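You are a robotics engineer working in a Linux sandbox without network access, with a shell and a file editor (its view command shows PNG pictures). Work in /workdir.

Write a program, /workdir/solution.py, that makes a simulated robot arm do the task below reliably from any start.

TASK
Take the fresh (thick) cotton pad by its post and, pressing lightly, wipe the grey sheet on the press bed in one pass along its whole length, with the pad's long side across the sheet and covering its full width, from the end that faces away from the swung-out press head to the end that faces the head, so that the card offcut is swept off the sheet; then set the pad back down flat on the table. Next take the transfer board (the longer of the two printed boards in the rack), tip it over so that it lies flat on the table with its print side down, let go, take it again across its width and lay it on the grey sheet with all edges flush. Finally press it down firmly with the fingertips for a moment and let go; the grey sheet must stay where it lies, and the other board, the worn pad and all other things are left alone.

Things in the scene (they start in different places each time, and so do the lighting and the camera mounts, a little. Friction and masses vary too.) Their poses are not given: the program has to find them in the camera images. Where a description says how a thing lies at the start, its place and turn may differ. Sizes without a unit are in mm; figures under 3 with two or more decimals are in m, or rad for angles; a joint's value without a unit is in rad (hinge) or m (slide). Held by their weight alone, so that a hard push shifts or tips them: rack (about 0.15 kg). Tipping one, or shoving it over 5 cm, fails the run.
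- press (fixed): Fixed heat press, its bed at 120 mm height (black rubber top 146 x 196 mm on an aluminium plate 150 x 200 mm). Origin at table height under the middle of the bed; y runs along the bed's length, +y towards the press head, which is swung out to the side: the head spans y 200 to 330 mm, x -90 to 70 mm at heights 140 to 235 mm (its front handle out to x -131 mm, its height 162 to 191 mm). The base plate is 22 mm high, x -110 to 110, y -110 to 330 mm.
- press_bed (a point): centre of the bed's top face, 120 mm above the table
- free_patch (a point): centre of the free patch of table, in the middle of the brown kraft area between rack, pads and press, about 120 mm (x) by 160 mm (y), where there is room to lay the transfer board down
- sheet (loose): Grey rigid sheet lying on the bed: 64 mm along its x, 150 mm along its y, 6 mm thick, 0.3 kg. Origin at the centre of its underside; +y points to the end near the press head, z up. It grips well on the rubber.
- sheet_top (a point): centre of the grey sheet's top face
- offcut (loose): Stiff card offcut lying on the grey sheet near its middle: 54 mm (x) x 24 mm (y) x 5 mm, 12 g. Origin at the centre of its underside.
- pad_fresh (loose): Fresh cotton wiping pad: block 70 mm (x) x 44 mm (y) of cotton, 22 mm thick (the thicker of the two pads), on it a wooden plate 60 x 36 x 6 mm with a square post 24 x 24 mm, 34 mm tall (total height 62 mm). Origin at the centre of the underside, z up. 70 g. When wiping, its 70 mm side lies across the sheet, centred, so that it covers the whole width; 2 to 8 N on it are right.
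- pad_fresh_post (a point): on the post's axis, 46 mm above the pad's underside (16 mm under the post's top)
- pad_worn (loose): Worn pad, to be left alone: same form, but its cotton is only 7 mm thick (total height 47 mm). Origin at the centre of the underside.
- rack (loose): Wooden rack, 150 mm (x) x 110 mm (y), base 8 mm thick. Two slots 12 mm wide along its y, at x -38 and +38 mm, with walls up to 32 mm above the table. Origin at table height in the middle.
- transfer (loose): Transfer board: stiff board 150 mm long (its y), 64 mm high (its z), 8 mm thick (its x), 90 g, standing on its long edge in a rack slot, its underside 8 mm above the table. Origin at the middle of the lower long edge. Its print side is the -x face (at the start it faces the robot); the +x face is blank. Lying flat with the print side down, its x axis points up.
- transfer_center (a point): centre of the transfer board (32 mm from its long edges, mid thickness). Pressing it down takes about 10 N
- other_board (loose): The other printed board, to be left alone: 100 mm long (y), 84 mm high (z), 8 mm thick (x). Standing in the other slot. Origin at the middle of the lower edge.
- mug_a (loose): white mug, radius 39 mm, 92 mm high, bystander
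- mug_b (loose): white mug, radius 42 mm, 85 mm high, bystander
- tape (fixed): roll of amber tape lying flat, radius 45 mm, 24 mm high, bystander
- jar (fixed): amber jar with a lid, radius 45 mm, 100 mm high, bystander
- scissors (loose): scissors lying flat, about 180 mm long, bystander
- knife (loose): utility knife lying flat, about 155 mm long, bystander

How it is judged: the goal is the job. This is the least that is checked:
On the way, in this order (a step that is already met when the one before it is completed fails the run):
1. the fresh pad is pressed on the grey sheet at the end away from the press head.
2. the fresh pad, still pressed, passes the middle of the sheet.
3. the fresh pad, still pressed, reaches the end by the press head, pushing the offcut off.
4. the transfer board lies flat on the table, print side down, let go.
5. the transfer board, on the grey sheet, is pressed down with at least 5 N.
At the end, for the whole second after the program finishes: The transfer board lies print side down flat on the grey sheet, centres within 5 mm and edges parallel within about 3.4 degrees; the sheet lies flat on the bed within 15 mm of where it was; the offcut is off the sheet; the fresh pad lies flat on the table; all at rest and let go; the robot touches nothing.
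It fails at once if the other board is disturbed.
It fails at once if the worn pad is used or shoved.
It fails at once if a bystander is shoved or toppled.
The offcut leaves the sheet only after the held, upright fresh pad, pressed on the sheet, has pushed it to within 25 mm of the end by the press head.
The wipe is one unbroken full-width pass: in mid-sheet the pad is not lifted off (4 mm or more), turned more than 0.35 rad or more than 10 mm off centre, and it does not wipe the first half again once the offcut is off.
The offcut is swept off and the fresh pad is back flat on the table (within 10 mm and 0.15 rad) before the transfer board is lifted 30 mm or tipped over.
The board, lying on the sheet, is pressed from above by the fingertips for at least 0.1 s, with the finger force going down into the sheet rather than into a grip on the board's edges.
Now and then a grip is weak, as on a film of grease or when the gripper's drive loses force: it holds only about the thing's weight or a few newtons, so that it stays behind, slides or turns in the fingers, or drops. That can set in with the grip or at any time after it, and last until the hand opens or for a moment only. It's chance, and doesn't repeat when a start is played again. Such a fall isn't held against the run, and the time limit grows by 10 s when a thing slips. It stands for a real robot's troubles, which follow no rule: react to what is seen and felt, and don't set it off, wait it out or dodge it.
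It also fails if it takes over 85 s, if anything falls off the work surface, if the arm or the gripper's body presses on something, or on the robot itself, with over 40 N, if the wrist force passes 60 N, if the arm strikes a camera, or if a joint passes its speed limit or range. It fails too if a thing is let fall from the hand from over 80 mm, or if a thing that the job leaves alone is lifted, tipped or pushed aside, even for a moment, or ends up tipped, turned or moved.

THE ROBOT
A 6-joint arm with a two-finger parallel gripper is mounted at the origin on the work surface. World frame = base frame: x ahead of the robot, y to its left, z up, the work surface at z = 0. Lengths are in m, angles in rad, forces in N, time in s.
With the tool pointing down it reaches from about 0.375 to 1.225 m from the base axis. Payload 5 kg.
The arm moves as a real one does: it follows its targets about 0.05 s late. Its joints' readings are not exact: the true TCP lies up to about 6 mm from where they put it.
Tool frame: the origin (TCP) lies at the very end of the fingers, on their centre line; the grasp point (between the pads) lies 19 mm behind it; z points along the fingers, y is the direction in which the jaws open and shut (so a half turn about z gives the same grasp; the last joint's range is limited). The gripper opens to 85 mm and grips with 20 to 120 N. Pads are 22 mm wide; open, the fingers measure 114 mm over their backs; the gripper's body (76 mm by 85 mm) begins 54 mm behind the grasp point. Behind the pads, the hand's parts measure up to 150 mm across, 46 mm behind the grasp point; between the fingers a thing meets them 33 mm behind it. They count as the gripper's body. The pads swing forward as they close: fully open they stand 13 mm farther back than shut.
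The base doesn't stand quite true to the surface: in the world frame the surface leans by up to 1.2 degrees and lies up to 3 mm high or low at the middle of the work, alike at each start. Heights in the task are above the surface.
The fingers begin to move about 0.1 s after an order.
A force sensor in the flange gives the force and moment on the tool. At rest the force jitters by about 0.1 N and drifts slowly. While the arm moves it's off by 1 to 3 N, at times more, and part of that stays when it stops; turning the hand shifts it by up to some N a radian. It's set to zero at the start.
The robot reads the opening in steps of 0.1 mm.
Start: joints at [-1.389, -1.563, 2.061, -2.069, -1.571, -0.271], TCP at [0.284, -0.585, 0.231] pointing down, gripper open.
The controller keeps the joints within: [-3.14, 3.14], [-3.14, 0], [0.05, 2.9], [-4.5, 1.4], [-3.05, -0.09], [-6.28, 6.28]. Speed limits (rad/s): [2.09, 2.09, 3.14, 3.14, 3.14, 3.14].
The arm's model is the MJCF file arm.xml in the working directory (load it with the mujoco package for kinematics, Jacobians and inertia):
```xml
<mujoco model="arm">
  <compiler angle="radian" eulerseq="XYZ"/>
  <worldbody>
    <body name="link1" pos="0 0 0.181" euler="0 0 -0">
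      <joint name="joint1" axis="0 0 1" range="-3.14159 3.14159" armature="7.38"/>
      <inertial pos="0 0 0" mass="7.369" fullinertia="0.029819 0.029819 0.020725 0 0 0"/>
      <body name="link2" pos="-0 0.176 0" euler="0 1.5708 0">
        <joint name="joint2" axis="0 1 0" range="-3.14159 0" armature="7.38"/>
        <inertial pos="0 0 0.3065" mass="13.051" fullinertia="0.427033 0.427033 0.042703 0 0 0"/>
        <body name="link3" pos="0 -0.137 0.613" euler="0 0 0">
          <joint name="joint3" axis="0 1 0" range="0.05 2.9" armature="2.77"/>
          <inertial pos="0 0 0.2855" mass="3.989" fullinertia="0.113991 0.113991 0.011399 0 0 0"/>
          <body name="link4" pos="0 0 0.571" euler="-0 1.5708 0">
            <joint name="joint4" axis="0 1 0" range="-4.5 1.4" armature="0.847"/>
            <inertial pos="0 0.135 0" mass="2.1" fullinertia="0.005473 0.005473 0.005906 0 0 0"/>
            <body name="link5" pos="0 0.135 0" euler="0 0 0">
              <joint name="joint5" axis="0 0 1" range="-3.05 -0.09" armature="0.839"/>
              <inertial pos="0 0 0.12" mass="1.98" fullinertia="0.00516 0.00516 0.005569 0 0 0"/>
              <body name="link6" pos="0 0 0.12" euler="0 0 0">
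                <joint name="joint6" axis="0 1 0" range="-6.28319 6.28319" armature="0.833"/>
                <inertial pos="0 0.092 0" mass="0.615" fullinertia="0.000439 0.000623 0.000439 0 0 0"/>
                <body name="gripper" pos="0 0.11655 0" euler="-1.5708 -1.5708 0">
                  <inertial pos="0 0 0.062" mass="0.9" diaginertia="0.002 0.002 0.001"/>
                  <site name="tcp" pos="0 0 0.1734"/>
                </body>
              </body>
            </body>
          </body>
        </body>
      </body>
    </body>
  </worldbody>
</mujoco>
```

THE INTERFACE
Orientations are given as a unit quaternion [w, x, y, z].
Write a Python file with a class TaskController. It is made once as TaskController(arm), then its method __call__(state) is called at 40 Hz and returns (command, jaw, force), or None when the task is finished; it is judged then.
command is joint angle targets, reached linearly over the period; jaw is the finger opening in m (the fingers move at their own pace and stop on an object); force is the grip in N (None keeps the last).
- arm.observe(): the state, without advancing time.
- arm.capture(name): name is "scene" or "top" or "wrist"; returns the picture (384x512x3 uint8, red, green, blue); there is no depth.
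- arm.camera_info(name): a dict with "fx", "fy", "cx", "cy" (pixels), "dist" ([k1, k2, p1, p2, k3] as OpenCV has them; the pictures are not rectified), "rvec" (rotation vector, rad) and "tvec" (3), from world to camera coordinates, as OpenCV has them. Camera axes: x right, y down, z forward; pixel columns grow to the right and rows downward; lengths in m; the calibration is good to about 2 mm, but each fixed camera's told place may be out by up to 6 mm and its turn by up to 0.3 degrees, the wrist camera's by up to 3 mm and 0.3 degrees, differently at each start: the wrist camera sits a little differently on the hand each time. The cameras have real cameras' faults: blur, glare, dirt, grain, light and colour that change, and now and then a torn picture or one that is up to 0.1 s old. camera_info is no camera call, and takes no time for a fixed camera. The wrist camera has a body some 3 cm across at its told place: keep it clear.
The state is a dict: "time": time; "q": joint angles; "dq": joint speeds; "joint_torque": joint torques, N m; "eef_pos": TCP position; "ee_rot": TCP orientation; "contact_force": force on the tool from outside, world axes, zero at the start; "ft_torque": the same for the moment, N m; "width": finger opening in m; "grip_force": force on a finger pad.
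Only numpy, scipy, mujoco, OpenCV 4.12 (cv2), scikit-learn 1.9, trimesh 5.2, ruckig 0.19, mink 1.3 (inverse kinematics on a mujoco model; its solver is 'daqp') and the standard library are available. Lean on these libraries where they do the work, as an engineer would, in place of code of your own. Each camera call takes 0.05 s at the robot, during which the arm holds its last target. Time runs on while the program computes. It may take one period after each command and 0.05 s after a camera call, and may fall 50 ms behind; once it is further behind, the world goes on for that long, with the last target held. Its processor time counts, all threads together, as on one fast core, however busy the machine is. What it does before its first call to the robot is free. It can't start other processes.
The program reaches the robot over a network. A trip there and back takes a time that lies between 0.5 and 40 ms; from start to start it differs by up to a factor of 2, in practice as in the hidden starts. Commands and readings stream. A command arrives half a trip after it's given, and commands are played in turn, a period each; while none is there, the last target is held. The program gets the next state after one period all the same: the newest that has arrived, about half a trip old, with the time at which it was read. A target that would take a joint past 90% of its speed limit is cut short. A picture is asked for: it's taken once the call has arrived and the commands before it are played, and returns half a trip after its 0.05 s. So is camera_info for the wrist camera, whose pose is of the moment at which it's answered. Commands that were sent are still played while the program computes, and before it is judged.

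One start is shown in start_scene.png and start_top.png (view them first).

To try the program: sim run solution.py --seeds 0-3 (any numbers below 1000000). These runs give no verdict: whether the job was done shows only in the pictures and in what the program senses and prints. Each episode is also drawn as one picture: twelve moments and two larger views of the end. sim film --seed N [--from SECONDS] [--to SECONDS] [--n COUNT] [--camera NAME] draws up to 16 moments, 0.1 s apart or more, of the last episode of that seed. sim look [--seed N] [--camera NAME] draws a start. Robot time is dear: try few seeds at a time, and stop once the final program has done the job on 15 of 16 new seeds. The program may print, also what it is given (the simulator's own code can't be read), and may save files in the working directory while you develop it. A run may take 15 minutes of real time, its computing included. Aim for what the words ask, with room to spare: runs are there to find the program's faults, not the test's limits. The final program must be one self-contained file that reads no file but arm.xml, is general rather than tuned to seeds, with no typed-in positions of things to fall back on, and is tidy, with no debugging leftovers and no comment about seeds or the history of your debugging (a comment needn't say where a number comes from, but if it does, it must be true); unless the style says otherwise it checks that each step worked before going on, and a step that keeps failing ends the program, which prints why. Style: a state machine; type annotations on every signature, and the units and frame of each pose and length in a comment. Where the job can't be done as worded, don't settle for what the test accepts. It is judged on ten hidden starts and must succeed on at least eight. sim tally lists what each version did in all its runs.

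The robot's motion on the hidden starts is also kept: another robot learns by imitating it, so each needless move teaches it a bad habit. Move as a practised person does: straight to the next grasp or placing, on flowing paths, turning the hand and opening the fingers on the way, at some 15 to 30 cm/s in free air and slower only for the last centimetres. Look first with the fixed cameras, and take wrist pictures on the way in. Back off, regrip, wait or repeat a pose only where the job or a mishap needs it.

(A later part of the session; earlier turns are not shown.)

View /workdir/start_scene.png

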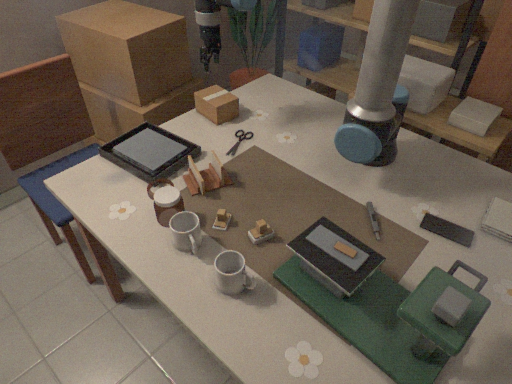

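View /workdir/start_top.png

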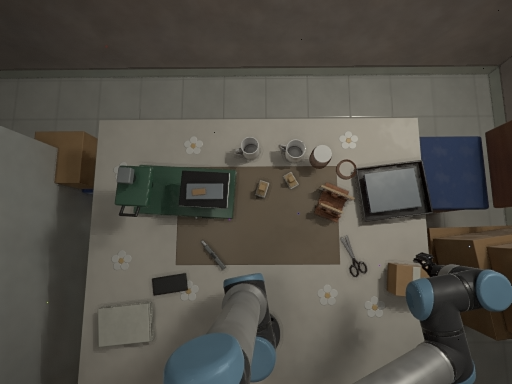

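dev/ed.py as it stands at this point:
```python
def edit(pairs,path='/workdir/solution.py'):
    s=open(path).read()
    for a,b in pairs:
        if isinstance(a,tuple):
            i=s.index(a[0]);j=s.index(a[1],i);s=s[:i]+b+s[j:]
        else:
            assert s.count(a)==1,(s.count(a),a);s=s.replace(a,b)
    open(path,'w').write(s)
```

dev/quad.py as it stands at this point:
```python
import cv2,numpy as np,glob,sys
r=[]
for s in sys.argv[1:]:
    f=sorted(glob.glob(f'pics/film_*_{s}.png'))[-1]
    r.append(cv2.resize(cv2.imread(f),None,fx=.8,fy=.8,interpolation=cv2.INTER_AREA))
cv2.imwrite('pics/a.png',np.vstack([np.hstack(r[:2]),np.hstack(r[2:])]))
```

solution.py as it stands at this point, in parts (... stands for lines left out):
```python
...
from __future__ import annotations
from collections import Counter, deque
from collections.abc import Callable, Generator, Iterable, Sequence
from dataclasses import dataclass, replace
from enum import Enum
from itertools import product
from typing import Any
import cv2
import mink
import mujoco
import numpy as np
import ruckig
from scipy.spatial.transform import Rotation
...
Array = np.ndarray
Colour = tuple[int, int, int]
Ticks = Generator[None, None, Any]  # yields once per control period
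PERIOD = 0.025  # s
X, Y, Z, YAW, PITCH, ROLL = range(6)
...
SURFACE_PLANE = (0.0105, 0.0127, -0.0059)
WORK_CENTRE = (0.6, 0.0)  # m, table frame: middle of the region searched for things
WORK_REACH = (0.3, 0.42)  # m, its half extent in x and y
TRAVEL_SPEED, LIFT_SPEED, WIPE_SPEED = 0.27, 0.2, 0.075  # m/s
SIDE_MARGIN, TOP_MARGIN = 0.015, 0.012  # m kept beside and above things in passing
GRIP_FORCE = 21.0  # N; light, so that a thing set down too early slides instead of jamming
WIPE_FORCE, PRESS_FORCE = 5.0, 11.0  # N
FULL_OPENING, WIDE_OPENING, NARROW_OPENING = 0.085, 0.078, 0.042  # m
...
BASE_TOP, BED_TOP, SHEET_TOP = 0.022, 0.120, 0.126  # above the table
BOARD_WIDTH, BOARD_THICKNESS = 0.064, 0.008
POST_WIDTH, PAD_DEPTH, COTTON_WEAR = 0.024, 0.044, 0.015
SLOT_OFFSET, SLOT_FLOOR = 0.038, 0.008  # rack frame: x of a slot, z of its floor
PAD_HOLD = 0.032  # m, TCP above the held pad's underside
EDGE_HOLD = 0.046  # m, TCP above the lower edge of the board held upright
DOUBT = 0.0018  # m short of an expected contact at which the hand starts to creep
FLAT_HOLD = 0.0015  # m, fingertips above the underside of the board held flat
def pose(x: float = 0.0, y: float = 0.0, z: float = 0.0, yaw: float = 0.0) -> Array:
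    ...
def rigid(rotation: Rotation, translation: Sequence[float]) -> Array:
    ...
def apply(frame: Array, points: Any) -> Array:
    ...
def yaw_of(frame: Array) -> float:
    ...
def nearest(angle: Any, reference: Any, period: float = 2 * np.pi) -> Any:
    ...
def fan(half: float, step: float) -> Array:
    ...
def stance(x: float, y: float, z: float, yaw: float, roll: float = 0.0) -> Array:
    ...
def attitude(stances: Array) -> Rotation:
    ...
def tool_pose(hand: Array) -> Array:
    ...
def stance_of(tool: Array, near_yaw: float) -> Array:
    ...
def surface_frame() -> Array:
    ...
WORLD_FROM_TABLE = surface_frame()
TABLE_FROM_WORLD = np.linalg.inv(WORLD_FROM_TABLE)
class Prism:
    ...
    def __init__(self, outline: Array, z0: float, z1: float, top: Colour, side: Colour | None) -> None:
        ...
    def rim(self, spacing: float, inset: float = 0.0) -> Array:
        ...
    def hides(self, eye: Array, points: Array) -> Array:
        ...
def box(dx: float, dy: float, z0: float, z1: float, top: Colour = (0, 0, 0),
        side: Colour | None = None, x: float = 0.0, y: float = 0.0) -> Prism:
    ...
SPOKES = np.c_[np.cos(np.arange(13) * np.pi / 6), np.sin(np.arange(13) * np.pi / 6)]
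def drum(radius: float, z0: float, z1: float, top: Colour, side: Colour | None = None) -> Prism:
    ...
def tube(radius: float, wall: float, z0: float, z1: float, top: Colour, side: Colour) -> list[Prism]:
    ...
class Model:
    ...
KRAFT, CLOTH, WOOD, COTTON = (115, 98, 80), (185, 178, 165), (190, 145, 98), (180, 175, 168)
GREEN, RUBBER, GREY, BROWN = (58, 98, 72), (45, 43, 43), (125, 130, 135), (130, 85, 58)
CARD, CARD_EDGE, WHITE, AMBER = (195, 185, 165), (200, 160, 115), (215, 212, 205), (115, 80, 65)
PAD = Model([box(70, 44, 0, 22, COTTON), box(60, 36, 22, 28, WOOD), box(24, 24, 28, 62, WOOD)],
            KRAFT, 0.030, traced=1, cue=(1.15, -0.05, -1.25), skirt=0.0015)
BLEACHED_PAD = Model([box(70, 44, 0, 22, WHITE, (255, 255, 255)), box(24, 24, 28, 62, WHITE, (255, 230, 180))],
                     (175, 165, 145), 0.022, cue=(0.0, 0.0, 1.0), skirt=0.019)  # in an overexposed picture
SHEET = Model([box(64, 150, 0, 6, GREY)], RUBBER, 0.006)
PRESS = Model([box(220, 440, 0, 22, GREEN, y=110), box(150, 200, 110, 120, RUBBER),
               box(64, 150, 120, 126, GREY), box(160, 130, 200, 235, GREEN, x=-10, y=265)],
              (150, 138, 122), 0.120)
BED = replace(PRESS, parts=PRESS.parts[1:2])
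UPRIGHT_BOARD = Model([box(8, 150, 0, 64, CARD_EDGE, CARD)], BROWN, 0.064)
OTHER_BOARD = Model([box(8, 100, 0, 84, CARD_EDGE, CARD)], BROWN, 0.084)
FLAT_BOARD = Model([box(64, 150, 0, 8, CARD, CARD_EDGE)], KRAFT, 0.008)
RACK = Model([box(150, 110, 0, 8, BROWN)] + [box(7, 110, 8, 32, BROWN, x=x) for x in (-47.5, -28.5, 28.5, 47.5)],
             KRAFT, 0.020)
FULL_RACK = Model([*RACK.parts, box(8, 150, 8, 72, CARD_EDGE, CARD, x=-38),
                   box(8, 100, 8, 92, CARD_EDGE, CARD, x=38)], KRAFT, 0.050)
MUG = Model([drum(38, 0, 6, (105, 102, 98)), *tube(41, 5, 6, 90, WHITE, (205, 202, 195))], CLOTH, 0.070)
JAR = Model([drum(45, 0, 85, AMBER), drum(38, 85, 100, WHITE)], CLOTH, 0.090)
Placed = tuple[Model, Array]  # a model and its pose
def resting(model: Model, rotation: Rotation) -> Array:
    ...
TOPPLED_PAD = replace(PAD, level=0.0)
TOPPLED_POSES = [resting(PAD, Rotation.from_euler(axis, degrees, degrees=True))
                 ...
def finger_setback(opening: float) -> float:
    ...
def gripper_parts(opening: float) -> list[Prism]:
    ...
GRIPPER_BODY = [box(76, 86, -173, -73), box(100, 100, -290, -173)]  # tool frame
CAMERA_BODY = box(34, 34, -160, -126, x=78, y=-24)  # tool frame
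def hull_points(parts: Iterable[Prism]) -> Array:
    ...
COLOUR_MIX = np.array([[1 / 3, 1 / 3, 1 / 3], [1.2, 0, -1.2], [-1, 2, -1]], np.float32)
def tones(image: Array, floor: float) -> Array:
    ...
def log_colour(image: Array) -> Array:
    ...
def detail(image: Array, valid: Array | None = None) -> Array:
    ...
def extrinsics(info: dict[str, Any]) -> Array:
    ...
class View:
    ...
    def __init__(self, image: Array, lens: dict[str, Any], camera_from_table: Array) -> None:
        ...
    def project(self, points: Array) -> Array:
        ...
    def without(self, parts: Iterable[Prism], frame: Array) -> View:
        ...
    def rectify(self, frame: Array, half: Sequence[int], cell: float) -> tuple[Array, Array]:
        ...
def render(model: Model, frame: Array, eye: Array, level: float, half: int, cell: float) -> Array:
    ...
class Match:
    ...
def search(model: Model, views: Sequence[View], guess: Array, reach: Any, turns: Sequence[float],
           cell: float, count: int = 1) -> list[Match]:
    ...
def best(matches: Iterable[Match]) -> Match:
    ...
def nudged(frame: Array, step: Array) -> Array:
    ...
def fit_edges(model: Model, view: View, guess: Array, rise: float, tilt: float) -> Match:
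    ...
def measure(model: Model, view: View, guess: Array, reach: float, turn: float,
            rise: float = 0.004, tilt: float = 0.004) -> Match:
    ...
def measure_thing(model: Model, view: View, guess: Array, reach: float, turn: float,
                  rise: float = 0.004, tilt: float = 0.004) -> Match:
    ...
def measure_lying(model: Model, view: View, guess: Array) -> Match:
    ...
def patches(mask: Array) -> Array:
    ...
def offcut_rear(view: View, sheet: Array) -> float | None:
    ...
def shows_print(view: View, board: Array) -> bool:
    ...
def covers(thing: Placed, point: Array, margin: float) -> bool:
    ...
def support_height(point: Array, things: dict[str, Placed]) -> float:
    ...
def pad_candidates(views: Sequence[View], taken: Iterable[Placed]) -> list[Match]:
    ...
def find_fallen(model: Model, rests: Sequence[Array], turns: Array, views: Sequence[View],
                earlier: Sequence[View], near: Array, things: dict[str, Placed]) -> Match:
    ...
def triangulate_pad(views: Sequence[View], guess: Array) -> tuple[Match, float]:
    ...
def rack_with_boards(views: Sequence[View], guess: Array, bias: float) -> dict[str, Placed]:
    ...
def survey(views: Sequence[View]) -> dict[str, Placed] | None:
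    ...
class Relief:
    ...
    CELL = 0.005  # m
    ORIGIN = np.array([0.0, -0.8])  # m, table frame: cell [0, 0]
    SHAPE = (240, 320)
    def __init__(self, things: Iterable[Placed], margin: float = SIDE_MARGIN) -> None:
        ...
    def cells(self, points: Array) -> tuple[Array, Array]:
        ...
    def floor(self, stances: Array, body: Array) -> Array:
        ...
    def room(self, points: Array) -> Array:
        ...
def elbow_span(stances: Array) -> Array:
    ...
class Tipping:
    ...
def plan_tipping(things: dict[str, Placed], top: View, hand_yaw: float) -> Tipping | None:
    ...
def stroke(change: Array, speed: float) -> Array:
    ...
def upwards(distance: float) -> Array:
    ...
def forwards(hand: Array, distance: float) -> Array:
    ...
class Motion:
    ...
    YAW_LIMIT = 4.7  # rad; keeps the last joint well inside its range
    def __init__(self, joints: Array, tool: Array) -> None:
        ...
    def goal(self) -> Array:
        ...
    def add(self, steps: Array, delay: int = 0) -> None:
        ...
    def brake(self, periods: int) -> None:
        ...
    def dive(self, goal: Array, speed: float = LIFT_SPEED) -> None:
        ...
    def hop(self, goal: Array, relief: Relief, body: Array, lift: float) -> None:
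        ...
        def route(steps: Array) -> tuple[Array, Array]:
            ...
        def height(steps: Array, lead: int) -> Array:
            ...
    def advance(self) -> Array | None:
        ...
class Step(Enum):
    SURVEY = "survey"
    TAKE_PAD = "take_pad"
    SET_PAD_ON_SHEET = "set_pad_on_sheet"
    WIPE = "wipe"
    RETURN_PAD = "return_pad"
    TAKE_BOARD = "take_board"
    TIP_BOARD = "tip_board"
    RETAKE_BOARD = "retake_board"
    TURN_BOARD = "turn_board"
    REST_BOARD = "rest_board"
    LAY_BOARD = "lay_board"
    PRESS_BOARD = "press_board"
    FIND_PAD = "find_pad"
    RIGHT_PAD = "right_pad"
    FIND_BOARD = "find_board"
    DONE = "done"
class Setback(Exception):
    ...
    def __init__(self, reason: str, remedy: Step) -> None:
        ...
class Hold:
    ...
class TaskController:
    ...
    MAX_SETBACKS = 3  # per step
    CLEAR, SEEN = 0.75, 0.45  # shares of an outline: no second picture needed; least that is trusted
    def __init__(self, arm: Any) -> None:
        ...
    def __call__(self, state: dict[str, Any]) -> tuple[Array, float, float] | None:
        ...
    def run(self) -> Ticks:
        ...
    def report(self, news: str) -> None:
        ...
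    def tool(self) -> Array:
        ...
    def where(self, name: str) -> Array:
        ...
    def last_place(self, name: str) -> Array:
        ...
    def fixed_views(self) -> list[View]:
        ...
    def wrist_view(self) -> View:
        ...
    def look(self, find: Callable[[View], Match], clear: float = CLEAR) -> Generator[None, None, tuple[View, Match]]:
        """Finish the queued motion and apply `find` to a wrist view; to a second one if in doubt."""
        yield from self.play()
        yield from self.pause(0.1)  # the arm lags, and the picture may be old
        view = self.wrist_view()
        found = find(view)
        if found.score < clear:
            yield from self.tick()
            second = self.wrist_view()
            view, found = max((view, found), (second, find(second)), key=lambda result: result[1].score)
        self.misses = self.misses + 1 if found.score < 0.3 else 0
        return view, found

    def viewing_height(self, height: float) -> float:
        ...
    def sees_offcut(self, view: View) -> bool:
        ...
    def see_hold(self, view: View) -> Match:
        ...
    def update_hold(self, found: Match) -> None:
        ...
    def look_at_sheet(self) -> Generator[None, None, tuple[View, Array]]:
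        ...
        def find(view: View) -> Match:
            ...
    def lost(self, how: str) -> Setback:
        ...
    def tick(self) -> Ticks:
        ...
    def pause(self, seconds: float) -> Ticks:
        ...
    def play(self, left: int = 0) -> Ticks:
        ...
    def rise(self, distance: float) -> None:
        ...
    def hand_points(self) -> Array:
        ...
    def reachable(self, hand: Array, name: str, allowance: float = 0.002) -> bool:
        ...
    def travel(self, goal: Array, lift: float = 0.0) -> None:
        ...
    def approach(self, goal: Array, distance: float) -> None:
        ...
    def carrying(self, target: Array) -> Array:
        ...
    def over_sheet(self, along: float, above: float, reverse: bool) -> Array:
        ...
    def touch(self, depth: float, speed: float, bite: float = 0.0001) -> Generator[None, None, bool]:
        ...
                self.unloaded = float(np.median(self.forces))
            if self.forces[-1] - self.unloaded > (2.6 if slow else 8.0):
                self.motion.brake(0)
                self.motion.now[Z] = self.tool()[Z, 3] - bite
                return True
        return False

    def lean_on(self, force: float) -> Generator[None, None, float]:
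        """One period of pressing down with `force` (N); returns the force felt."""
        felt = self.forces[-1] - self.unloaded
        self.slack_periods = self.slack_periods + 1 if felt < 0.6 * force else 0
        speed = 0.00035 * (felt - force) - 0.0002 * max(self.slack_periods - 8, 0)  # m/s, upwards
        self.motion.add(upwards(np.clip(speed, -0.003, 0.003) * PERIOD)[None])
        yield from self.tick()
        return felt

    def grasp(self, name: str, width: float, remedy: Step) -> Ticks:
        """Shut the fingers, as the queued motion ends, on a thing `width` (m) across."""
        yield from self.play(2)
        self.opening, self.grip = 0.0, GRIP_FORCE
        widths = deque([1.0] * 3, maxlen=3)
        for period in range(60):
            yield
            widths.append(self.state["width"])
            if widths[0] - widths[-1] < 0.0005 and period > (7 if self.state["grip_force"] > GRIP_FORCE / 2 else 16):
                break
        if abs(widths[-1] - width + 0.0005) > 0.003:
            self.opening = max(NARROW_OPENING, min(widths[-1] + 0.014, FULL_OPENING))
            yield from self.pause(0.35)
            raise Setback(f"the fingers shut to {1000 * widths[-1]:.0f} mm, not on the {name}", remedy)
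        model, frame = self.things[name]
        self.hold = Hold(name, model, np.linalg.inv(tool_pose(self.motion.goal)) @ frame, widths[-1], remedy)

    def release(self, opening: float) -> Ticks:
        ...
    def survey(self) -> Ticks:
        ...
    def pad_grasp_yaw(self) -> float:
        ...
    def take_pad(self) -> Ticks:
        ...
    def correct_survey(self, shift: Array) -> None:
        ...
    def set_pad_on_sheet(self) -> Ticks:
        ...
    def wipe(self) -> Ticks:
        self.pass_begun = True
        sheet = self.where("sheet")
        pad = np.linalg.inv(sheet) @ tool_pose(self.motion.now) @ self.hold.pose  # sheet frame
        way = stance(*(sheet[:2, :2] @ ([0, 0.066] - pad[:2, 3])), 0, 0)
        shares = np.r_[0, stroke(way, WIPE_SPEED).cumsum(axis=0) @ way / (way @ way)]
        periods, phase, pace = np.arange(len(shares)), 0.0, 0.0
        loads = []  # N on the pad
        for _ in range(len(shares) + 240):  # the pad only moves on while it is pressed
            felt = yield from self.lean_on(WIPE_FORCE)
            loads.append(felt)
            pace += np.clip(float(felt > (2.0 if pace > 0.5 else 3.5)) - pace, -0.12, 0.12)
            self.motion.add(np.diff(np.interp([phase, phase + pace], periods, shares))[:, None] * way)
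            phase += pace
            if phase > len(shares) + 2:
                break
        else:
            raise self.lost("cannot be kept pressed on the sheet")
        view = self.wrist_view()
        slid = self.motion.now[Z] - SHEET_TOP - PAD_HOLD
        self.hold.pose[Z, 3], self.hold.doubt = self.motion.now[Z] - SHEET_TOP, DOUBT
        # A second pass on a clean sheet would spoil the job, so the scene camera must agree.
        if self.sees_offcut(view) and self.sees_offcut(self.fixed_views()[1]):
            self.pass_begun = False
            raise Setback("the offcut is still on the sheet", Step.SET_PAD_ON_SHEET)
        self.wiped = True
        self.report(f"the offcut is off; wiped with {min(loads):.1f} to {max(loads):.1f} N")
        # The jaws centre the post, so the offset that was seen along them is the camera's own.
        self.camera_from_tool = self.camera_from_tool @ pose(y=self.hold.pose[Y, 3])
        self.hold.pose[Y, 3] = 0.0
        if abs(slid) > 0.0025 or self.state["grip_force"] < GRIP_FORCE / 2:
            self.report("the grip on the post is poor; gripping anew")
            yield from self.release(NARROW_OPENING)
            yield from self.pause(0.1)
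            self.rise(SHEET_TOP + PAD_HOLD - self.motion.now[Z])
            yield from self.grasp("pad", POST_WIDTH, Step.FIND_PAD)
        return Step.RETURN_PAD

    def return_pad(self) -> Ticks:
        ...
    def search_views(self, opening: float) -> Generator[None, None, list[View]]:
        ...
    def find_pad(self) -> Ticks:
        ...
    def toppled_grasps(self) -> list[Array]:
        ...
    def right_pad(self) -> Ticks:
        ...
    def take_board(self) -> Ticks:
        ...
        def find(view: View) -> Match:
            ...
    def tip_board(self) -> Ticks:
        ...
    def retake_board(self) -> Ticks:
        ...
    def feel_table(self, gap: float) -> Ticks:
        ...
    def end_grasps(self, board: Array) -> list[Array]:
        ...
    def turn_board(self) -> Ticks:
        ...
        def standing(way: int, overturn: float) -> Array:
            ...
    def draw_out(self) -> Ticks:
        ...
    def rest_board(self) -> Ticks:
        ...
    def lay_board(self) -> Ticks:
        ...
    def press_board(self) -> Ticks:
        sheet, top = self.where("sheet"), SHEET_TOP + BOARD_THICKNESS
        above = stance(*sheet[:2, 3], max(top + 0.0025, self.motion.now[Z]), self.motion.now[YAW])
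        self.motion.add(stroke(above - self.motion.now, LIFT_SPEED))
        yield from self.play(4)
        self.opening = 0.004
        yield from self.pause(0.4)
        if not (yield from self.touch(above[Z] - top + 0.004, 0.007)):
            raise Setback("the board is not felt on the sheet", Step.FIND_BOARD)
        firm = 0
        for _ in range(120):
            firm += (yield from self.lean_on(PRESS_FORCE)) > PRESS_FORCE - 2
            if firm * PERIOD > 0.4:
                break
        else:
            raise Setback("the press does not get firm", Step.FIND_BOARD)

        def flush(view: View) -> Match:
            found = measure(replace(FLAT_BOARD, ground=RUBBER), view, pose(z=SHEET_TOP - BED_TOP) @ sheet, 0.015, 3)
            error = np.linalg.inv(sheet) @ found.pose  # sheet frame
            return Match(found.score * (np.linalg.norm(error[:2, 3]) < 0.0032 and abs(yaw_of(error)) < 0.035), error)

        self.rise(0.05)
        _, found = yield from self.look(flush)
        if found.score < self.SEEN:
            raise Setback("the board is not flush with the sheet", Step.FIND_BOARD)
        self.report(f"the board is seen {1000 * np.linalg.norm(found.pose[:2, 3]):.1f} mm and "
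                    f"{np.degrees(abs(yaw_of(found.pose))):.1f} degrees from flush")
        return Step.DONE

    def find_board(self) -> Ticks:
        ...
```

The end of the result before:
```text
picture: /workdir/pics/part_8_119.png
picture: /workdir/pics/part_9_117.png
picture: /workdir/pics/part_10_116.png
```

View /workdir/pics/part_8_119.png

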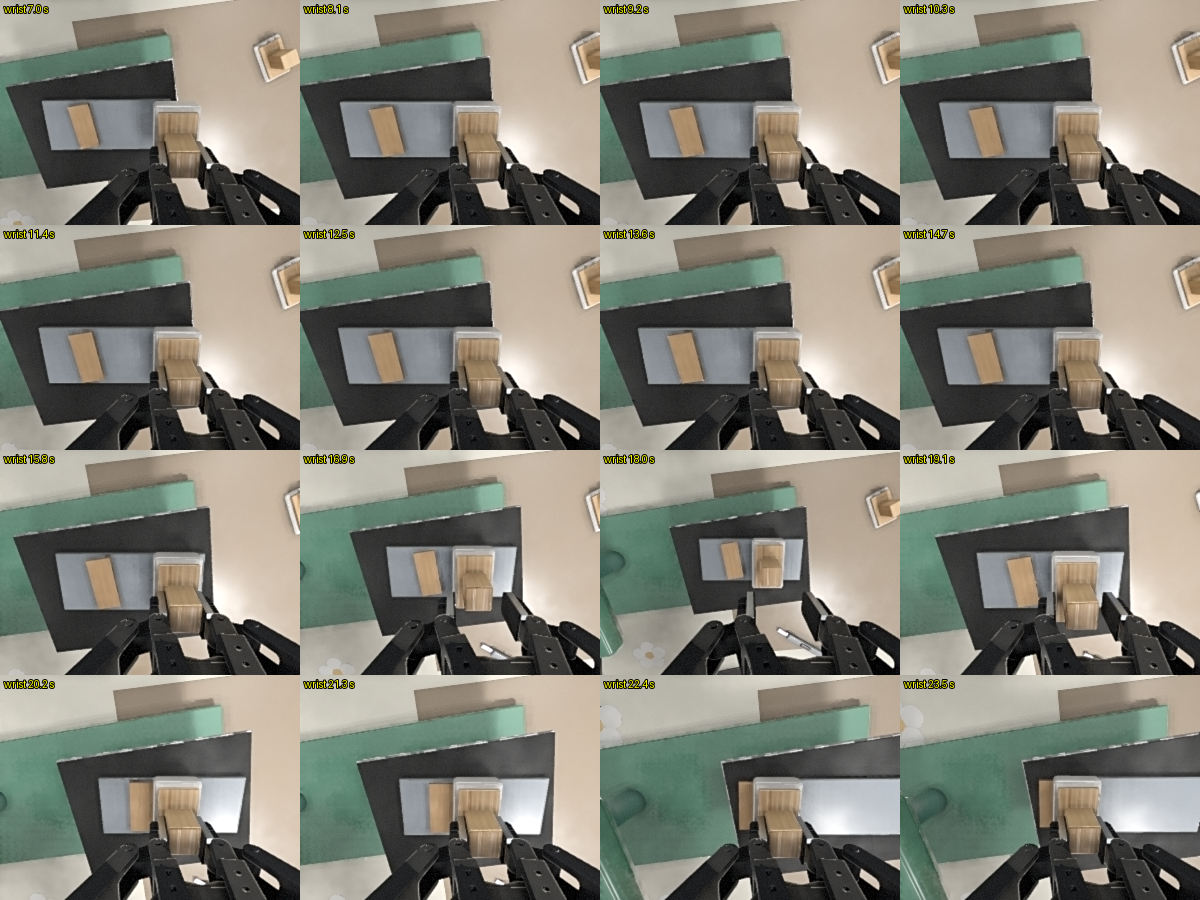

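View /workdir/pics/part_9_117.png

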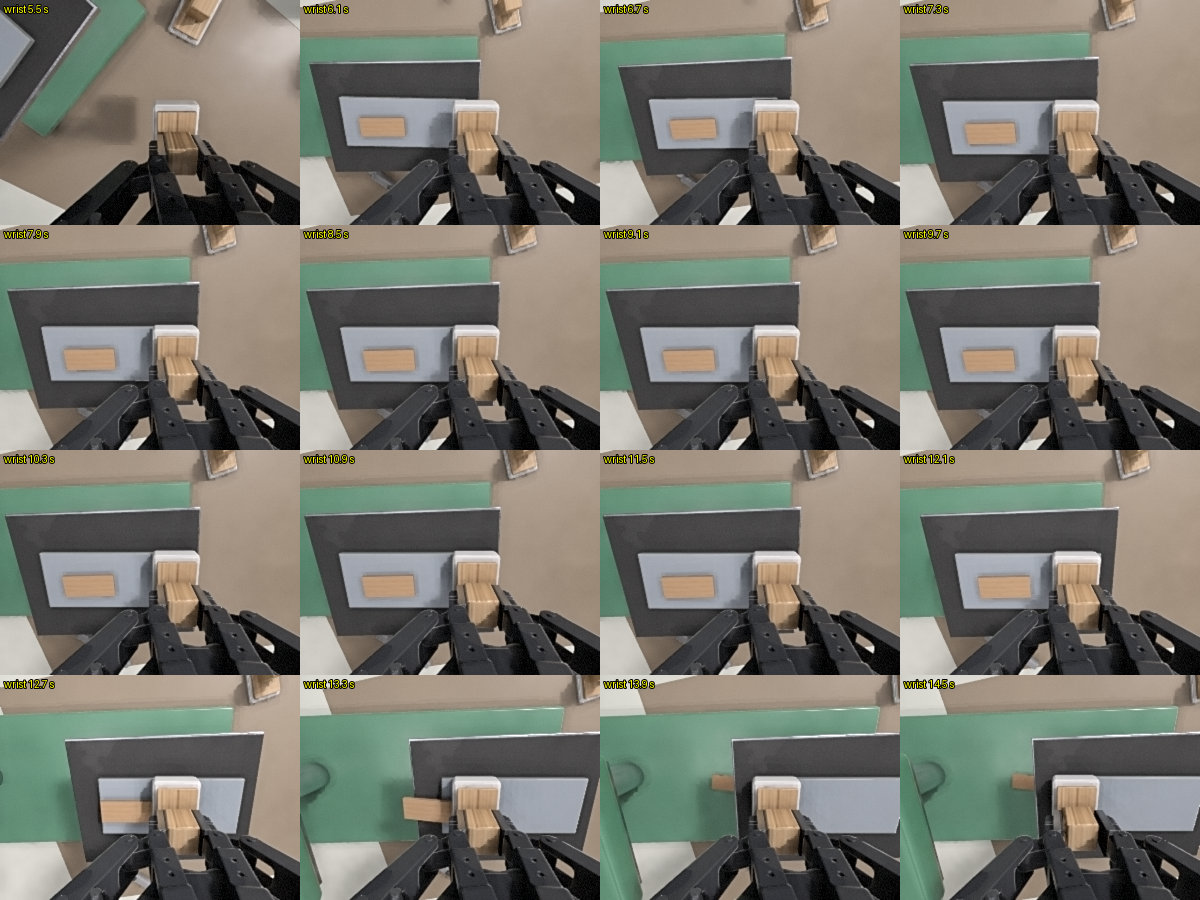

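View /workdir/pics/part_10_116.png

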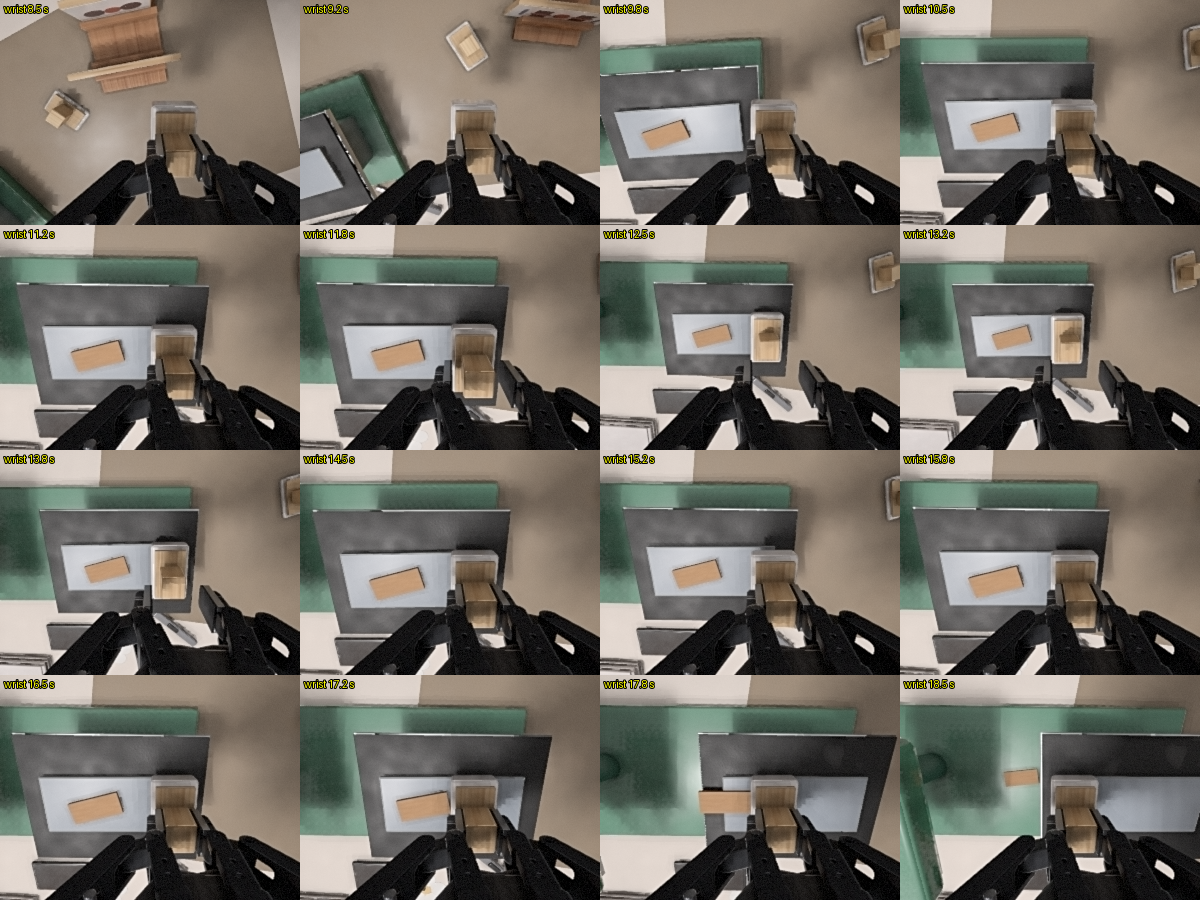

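```bash
cd /workdir && cat > dev/slipmodel.py <<'E'
import numpy as np
from collections import deque
def run(slip,least,seed,k=13000.,delay=3):
    r=np.random.default_rng(seed);cmd=deque([.0002]*delay);z=c=.0002;slid=0;slack=0;pace=phase=0;F=[];n=0
    while phase<88 and n<600:
        n+=1;z+=.45*(cmd.popleft()-z)
        f=k*(z-slid)
        if f>slip and slid<.004: slid=min(z-slip/k,.004);f=k*(z-slid)
        f=max(f,0);felt=f+r.normal(0,.12+.25*pace);F.append(f)
        slack=slack+1 if felt<least else 0
        v=.00035*(felt-5)-.0002*max(slack-8,0);c-=np.clip(v,-.003,.003)*.025;cmd.append(c)
        pace+=np.clip(float(felt>(2 if pace>.5 else 3.5))-pace,-.12,.12);phase+=pace
    return n*.025,max(F)
for least in (3.0,4.0):
    print('least',least)
    for s in (1,2,2.8,3.0,3.15,3.3,3.5,3.8,4.5,50):
        R=np.array([run(s,least,i) for i in range(10)]);print(f'  slip {s:5}: time {R[:,0].mean():.1f} max {R[:,0].max():.1f}  peak {R[:,1].max():.1f}')
E
python dev/slipmodel.py
```

```text
least 3.0
  slip     1: time 3.9 max 3.9  peak 7.0
  slip     2: time 4.0 max 4.0  peak 7.0
  slip   2.8: time 4.8 max 5.7  peak 6.9
  slip   3.0: time 8.2 max 8.2  peak 5.3
  slip  3.15: time 8.6 max 8.7  peak 5.3
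  slip   3.3: time 9.1 max 9.2  peak 5.3
  slip   3.5: time 2.9 max 3.6  peak 3.5
  slip   3.8: time 2.5 max 2.5  peak 3.8
  slip   4.5: time 2.5 max 2.5  peak 4.5
  slip    50: time 2.5 max 2.5  peak 5.3
least 4.0
  slip     1: time 3.9 max 3.9  peak 7.7
  slip     2: time 4.0 max 4.0  peak 7.7
  slip   2.8: time 4.0 max 4.0  peak 7.3
  slip   3.0: time 4.0 max 4.0  peak 7.8
  slip  3.15: time 4.0 max 4.0  peak 7.7
  slip   3.3: time 4.0 max 4.0  peak 7.5
  slip   3.5: time 2.9 max 3.6  peak 7.5
  slip   3.8: time 2.5 max 2.5  peak 3.8
  slip   4.5: time 2.5 max 2.5  peak 4.5
  slip    50: time 2.5 max 2.5  peak 5.3
```

```bash
cd /workdir/dev && python - <<'E'
from ed import edit
edit([
(('''    def lean_on(self''','''    def grasp(self'''),
'''    def lean_on(self, force: float, least: float) -> Generator[None, None, float]:
        """One period of pressing down with `force` (N); returns the force felt. While that stays
        under `least` (N), as when a thing gives way in the fingers, the hand sinks ever faster."""
        felt = self.forces[-1] - self.unloaded
        self.slack_periods = self.slack_periods + 1 if felt < least else 0
        speed = 0.00035 * (felt - force) - 0.0002 * max(self.slack_periods - 8, 0)  # m/s, upwards
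        self.motion.add(upwards(np.clip(speed, -0.0025, 0.0025) * PERIOD)[None])
        yield from self.tick()
        return felt

'''),
(('''        periods, phase, pace = np.arange''','''        view = self.wrist_view()
        slid ='''),
'''        periods, phase, pace, stalled = np.arange(len(shares)), 0.0, 0.0, 0
        loads = []  # N on the pad
        while phase <= len(shares) + 2:  # the pad only moves on while it is pressed
            felt = yield from self.lean_on(WIPE_FORCE, WIPE_FORCE - 1)
            loads.append(felt)
            pace += np.clip(float(felt > (2.0 if pace > 0.5 else 3.5)) - pace, -0.12, 0.12)
            self.motion.add(np.diff(np.interp([phase, phase + pace], periods, shares))[:, None] * way)
            phase += pace
            stalled = 0 if pace > 0.5 else stalled + 1
            if stalled * PERIOD > 5.0:
                raise self.lost("cannot be kept pressed on the sheet")
'''),
("self.lean_on(PRESS_FORCE))","self.lean_on(PRESS_FORCE, 0.6 * PRESS_FORCE))"),
])
E
cd ..; awk 'length>120' solution.py; sed -n '/    def wipe/,/    def return_pad/p' solution.py; sim run solution.py --seeds 200-203; sim tally | tail -1; python dev/quad.py 200 201 202 203
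```

View /workdir/pics/a.png

```text
    def wipe(self) -> Ticks:
        self.pass_begun = True
        sheet = self.where("sheet")
        pad = np.linalg.inv(sheet) @ tool_pose(self.motion.now) @ self.hold.pose  # sheet frame
        way = stance(*(sheet[:2, :2] @ ([0, 0.066] - pad[:2, 3])), 0, 0)
        shares = np.r_[0, stroke(way, WIPE_SPEED).cumsum(axis=0) @ way / (way @ way)]
        periods, phase, pace, stalled = np.arange(len(shares)), 0.0, 0.0, 0
        loads = []  # N on the pad
        while phase <= len(shares) + 2:  # the pad only moves on while it is pressed
            felt = yield from self.lean_on(WIPE_FORCE, WIPE_FORCE - 1)
            loads.append(felt)
            pace += np.clip(float(felt > (2.0 if pace > 0.5 else 3.5)) - pace, -0.12, 0.12)
            self.motion.add(np.diff(np.interp([phase, phase + pace], periods, shares))[:, None] * way)
            phase += pace
            stalled = 0 if pace > 0.5 else stalled + 1
            if stalled * PERIOD > 5.0:
                raise self.lost("cannot be kept pressed on the sheet")
        view = self.wrist_view()
        slid = self.motion.now[Z] - SHEET_TOP - PAD_HOLD
        self.hold.pose[Z, 3], self.hold.doubt = self.motion.now[Z] - SHEET_TOP, DOUBT
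        # A second pass on a clean sheet would spoil the job, so the scene camera must agree.
        if self.sees_offcut(view) and self.sees_offcut(self.fixed_views()[1]):
            self.pass_begun = False
            raise Setback("the offcut is still on the sheet", Step.SET_PAD_ON_SHEET)
        self.wiped = True
        self.report(f"the offcut is off; wiped with {min(loads):.1f} to {max(loads):.1f} N")
        # The jaws centre the post, so the offset that was seen along them is the camera's own.
        self.camera_from_tool = self.camera_from_tool @ pose(y=self.hold.pose[Y, 3])
        self.hold.pose[Y, 3] = 0.0
        if abs(slid) > 0.0025 or self.state["grip_force"] < GRIP_FORCE / 2:
            self.report("the grip on the post is poor; gripping anew")
            yield from self.release(NARROW_OPENING)
            yield from self.pause(0.1)
            self.rise(SHEET_TOP + PAD_HOLD - self.motion.now[Z])
            yield from self.grasp("pad", POST_WIDTH, Step.FIND_PAD)
        return Step.RETURN_PAD

    def return_pad(self) -> Ticks:
seed 200: ran (29.88 s, 0.99 s of it while the program computed)
  peaks (forces smoothed over 0.04 s; joint_speed as a share of its limit): {'wrist_N': 11.47, 'joint_speed': 0.65}
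  printed:
    10.3 s, wipe: the offcut is off; wiped with 2.4 to 6.3 N
    28.5 s, press_board: the board is seen 0.6 mm and 0.1 degrees from flush
    28.5 s, done: the job is finished
seed 201: ran (30.08 s, 0.98 s of it while the program computed)
  peaks (forces smoothed over 0.04 s; joint_speed as a share of its limit): {'wrist_N': 17.62, 'joint_speed': 0.43}
  printed:
    10.0 s, wipe: the offcut is off; wiped with 2.5 to 6.7 N
    28.7 s, press_board: the board is seen 0.8 mm and 0.0 degrees from flush
    28.7 s, done: the job is finished
seed 202: ran (29.72 s, 1.04 s of it while the program computed)
  peaks (forces smoothed over 0.04 s; joint_speed as a share of its limit): {'wrist_N': 21.92, 'joint_speed': 0.57}
  printed:
    10.1 s, wipe: the offcut is off; wiped with 2.0 to 6.2 N
    28.3 s, press_board: the board is seen 0.6 mm and 0.0 degrees from flush
    28.3 s, done: the job is finished
seed 203: ran (29.01 s, 1.0 s of it while the program computed)
  peaks (forces smoothed over 0.04 s; joint_speed as a share of its limit): {'wrist_N': 14.33, 'joint_speed': 0.42}
  printed:
    9.6 s, wipe: the offcut is off; wiped with 2.9 to 6.3 N
    27.6 s, press_board: the board is seen 0.6 mm and 0.1 degrees from flush
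    27.6 s, done: the job is finished
seed 200 drawn, picture: /workdir/pics/film_69_200.png
seed 201 drawn, picture: /workdir/pics/film_69_201.png
seed 202 drawn, picture: /workdir/pics/film_69_202.png
seed 203 drawn, picture: /workdir/pics/film_69_203.png
4 run
version 19, solution.py as it stands: 4 runs, on seeds 200-203; peak wrist force 22 N, highest fall 46 mm, largest shift of a thing to be left alone 1 mm
```

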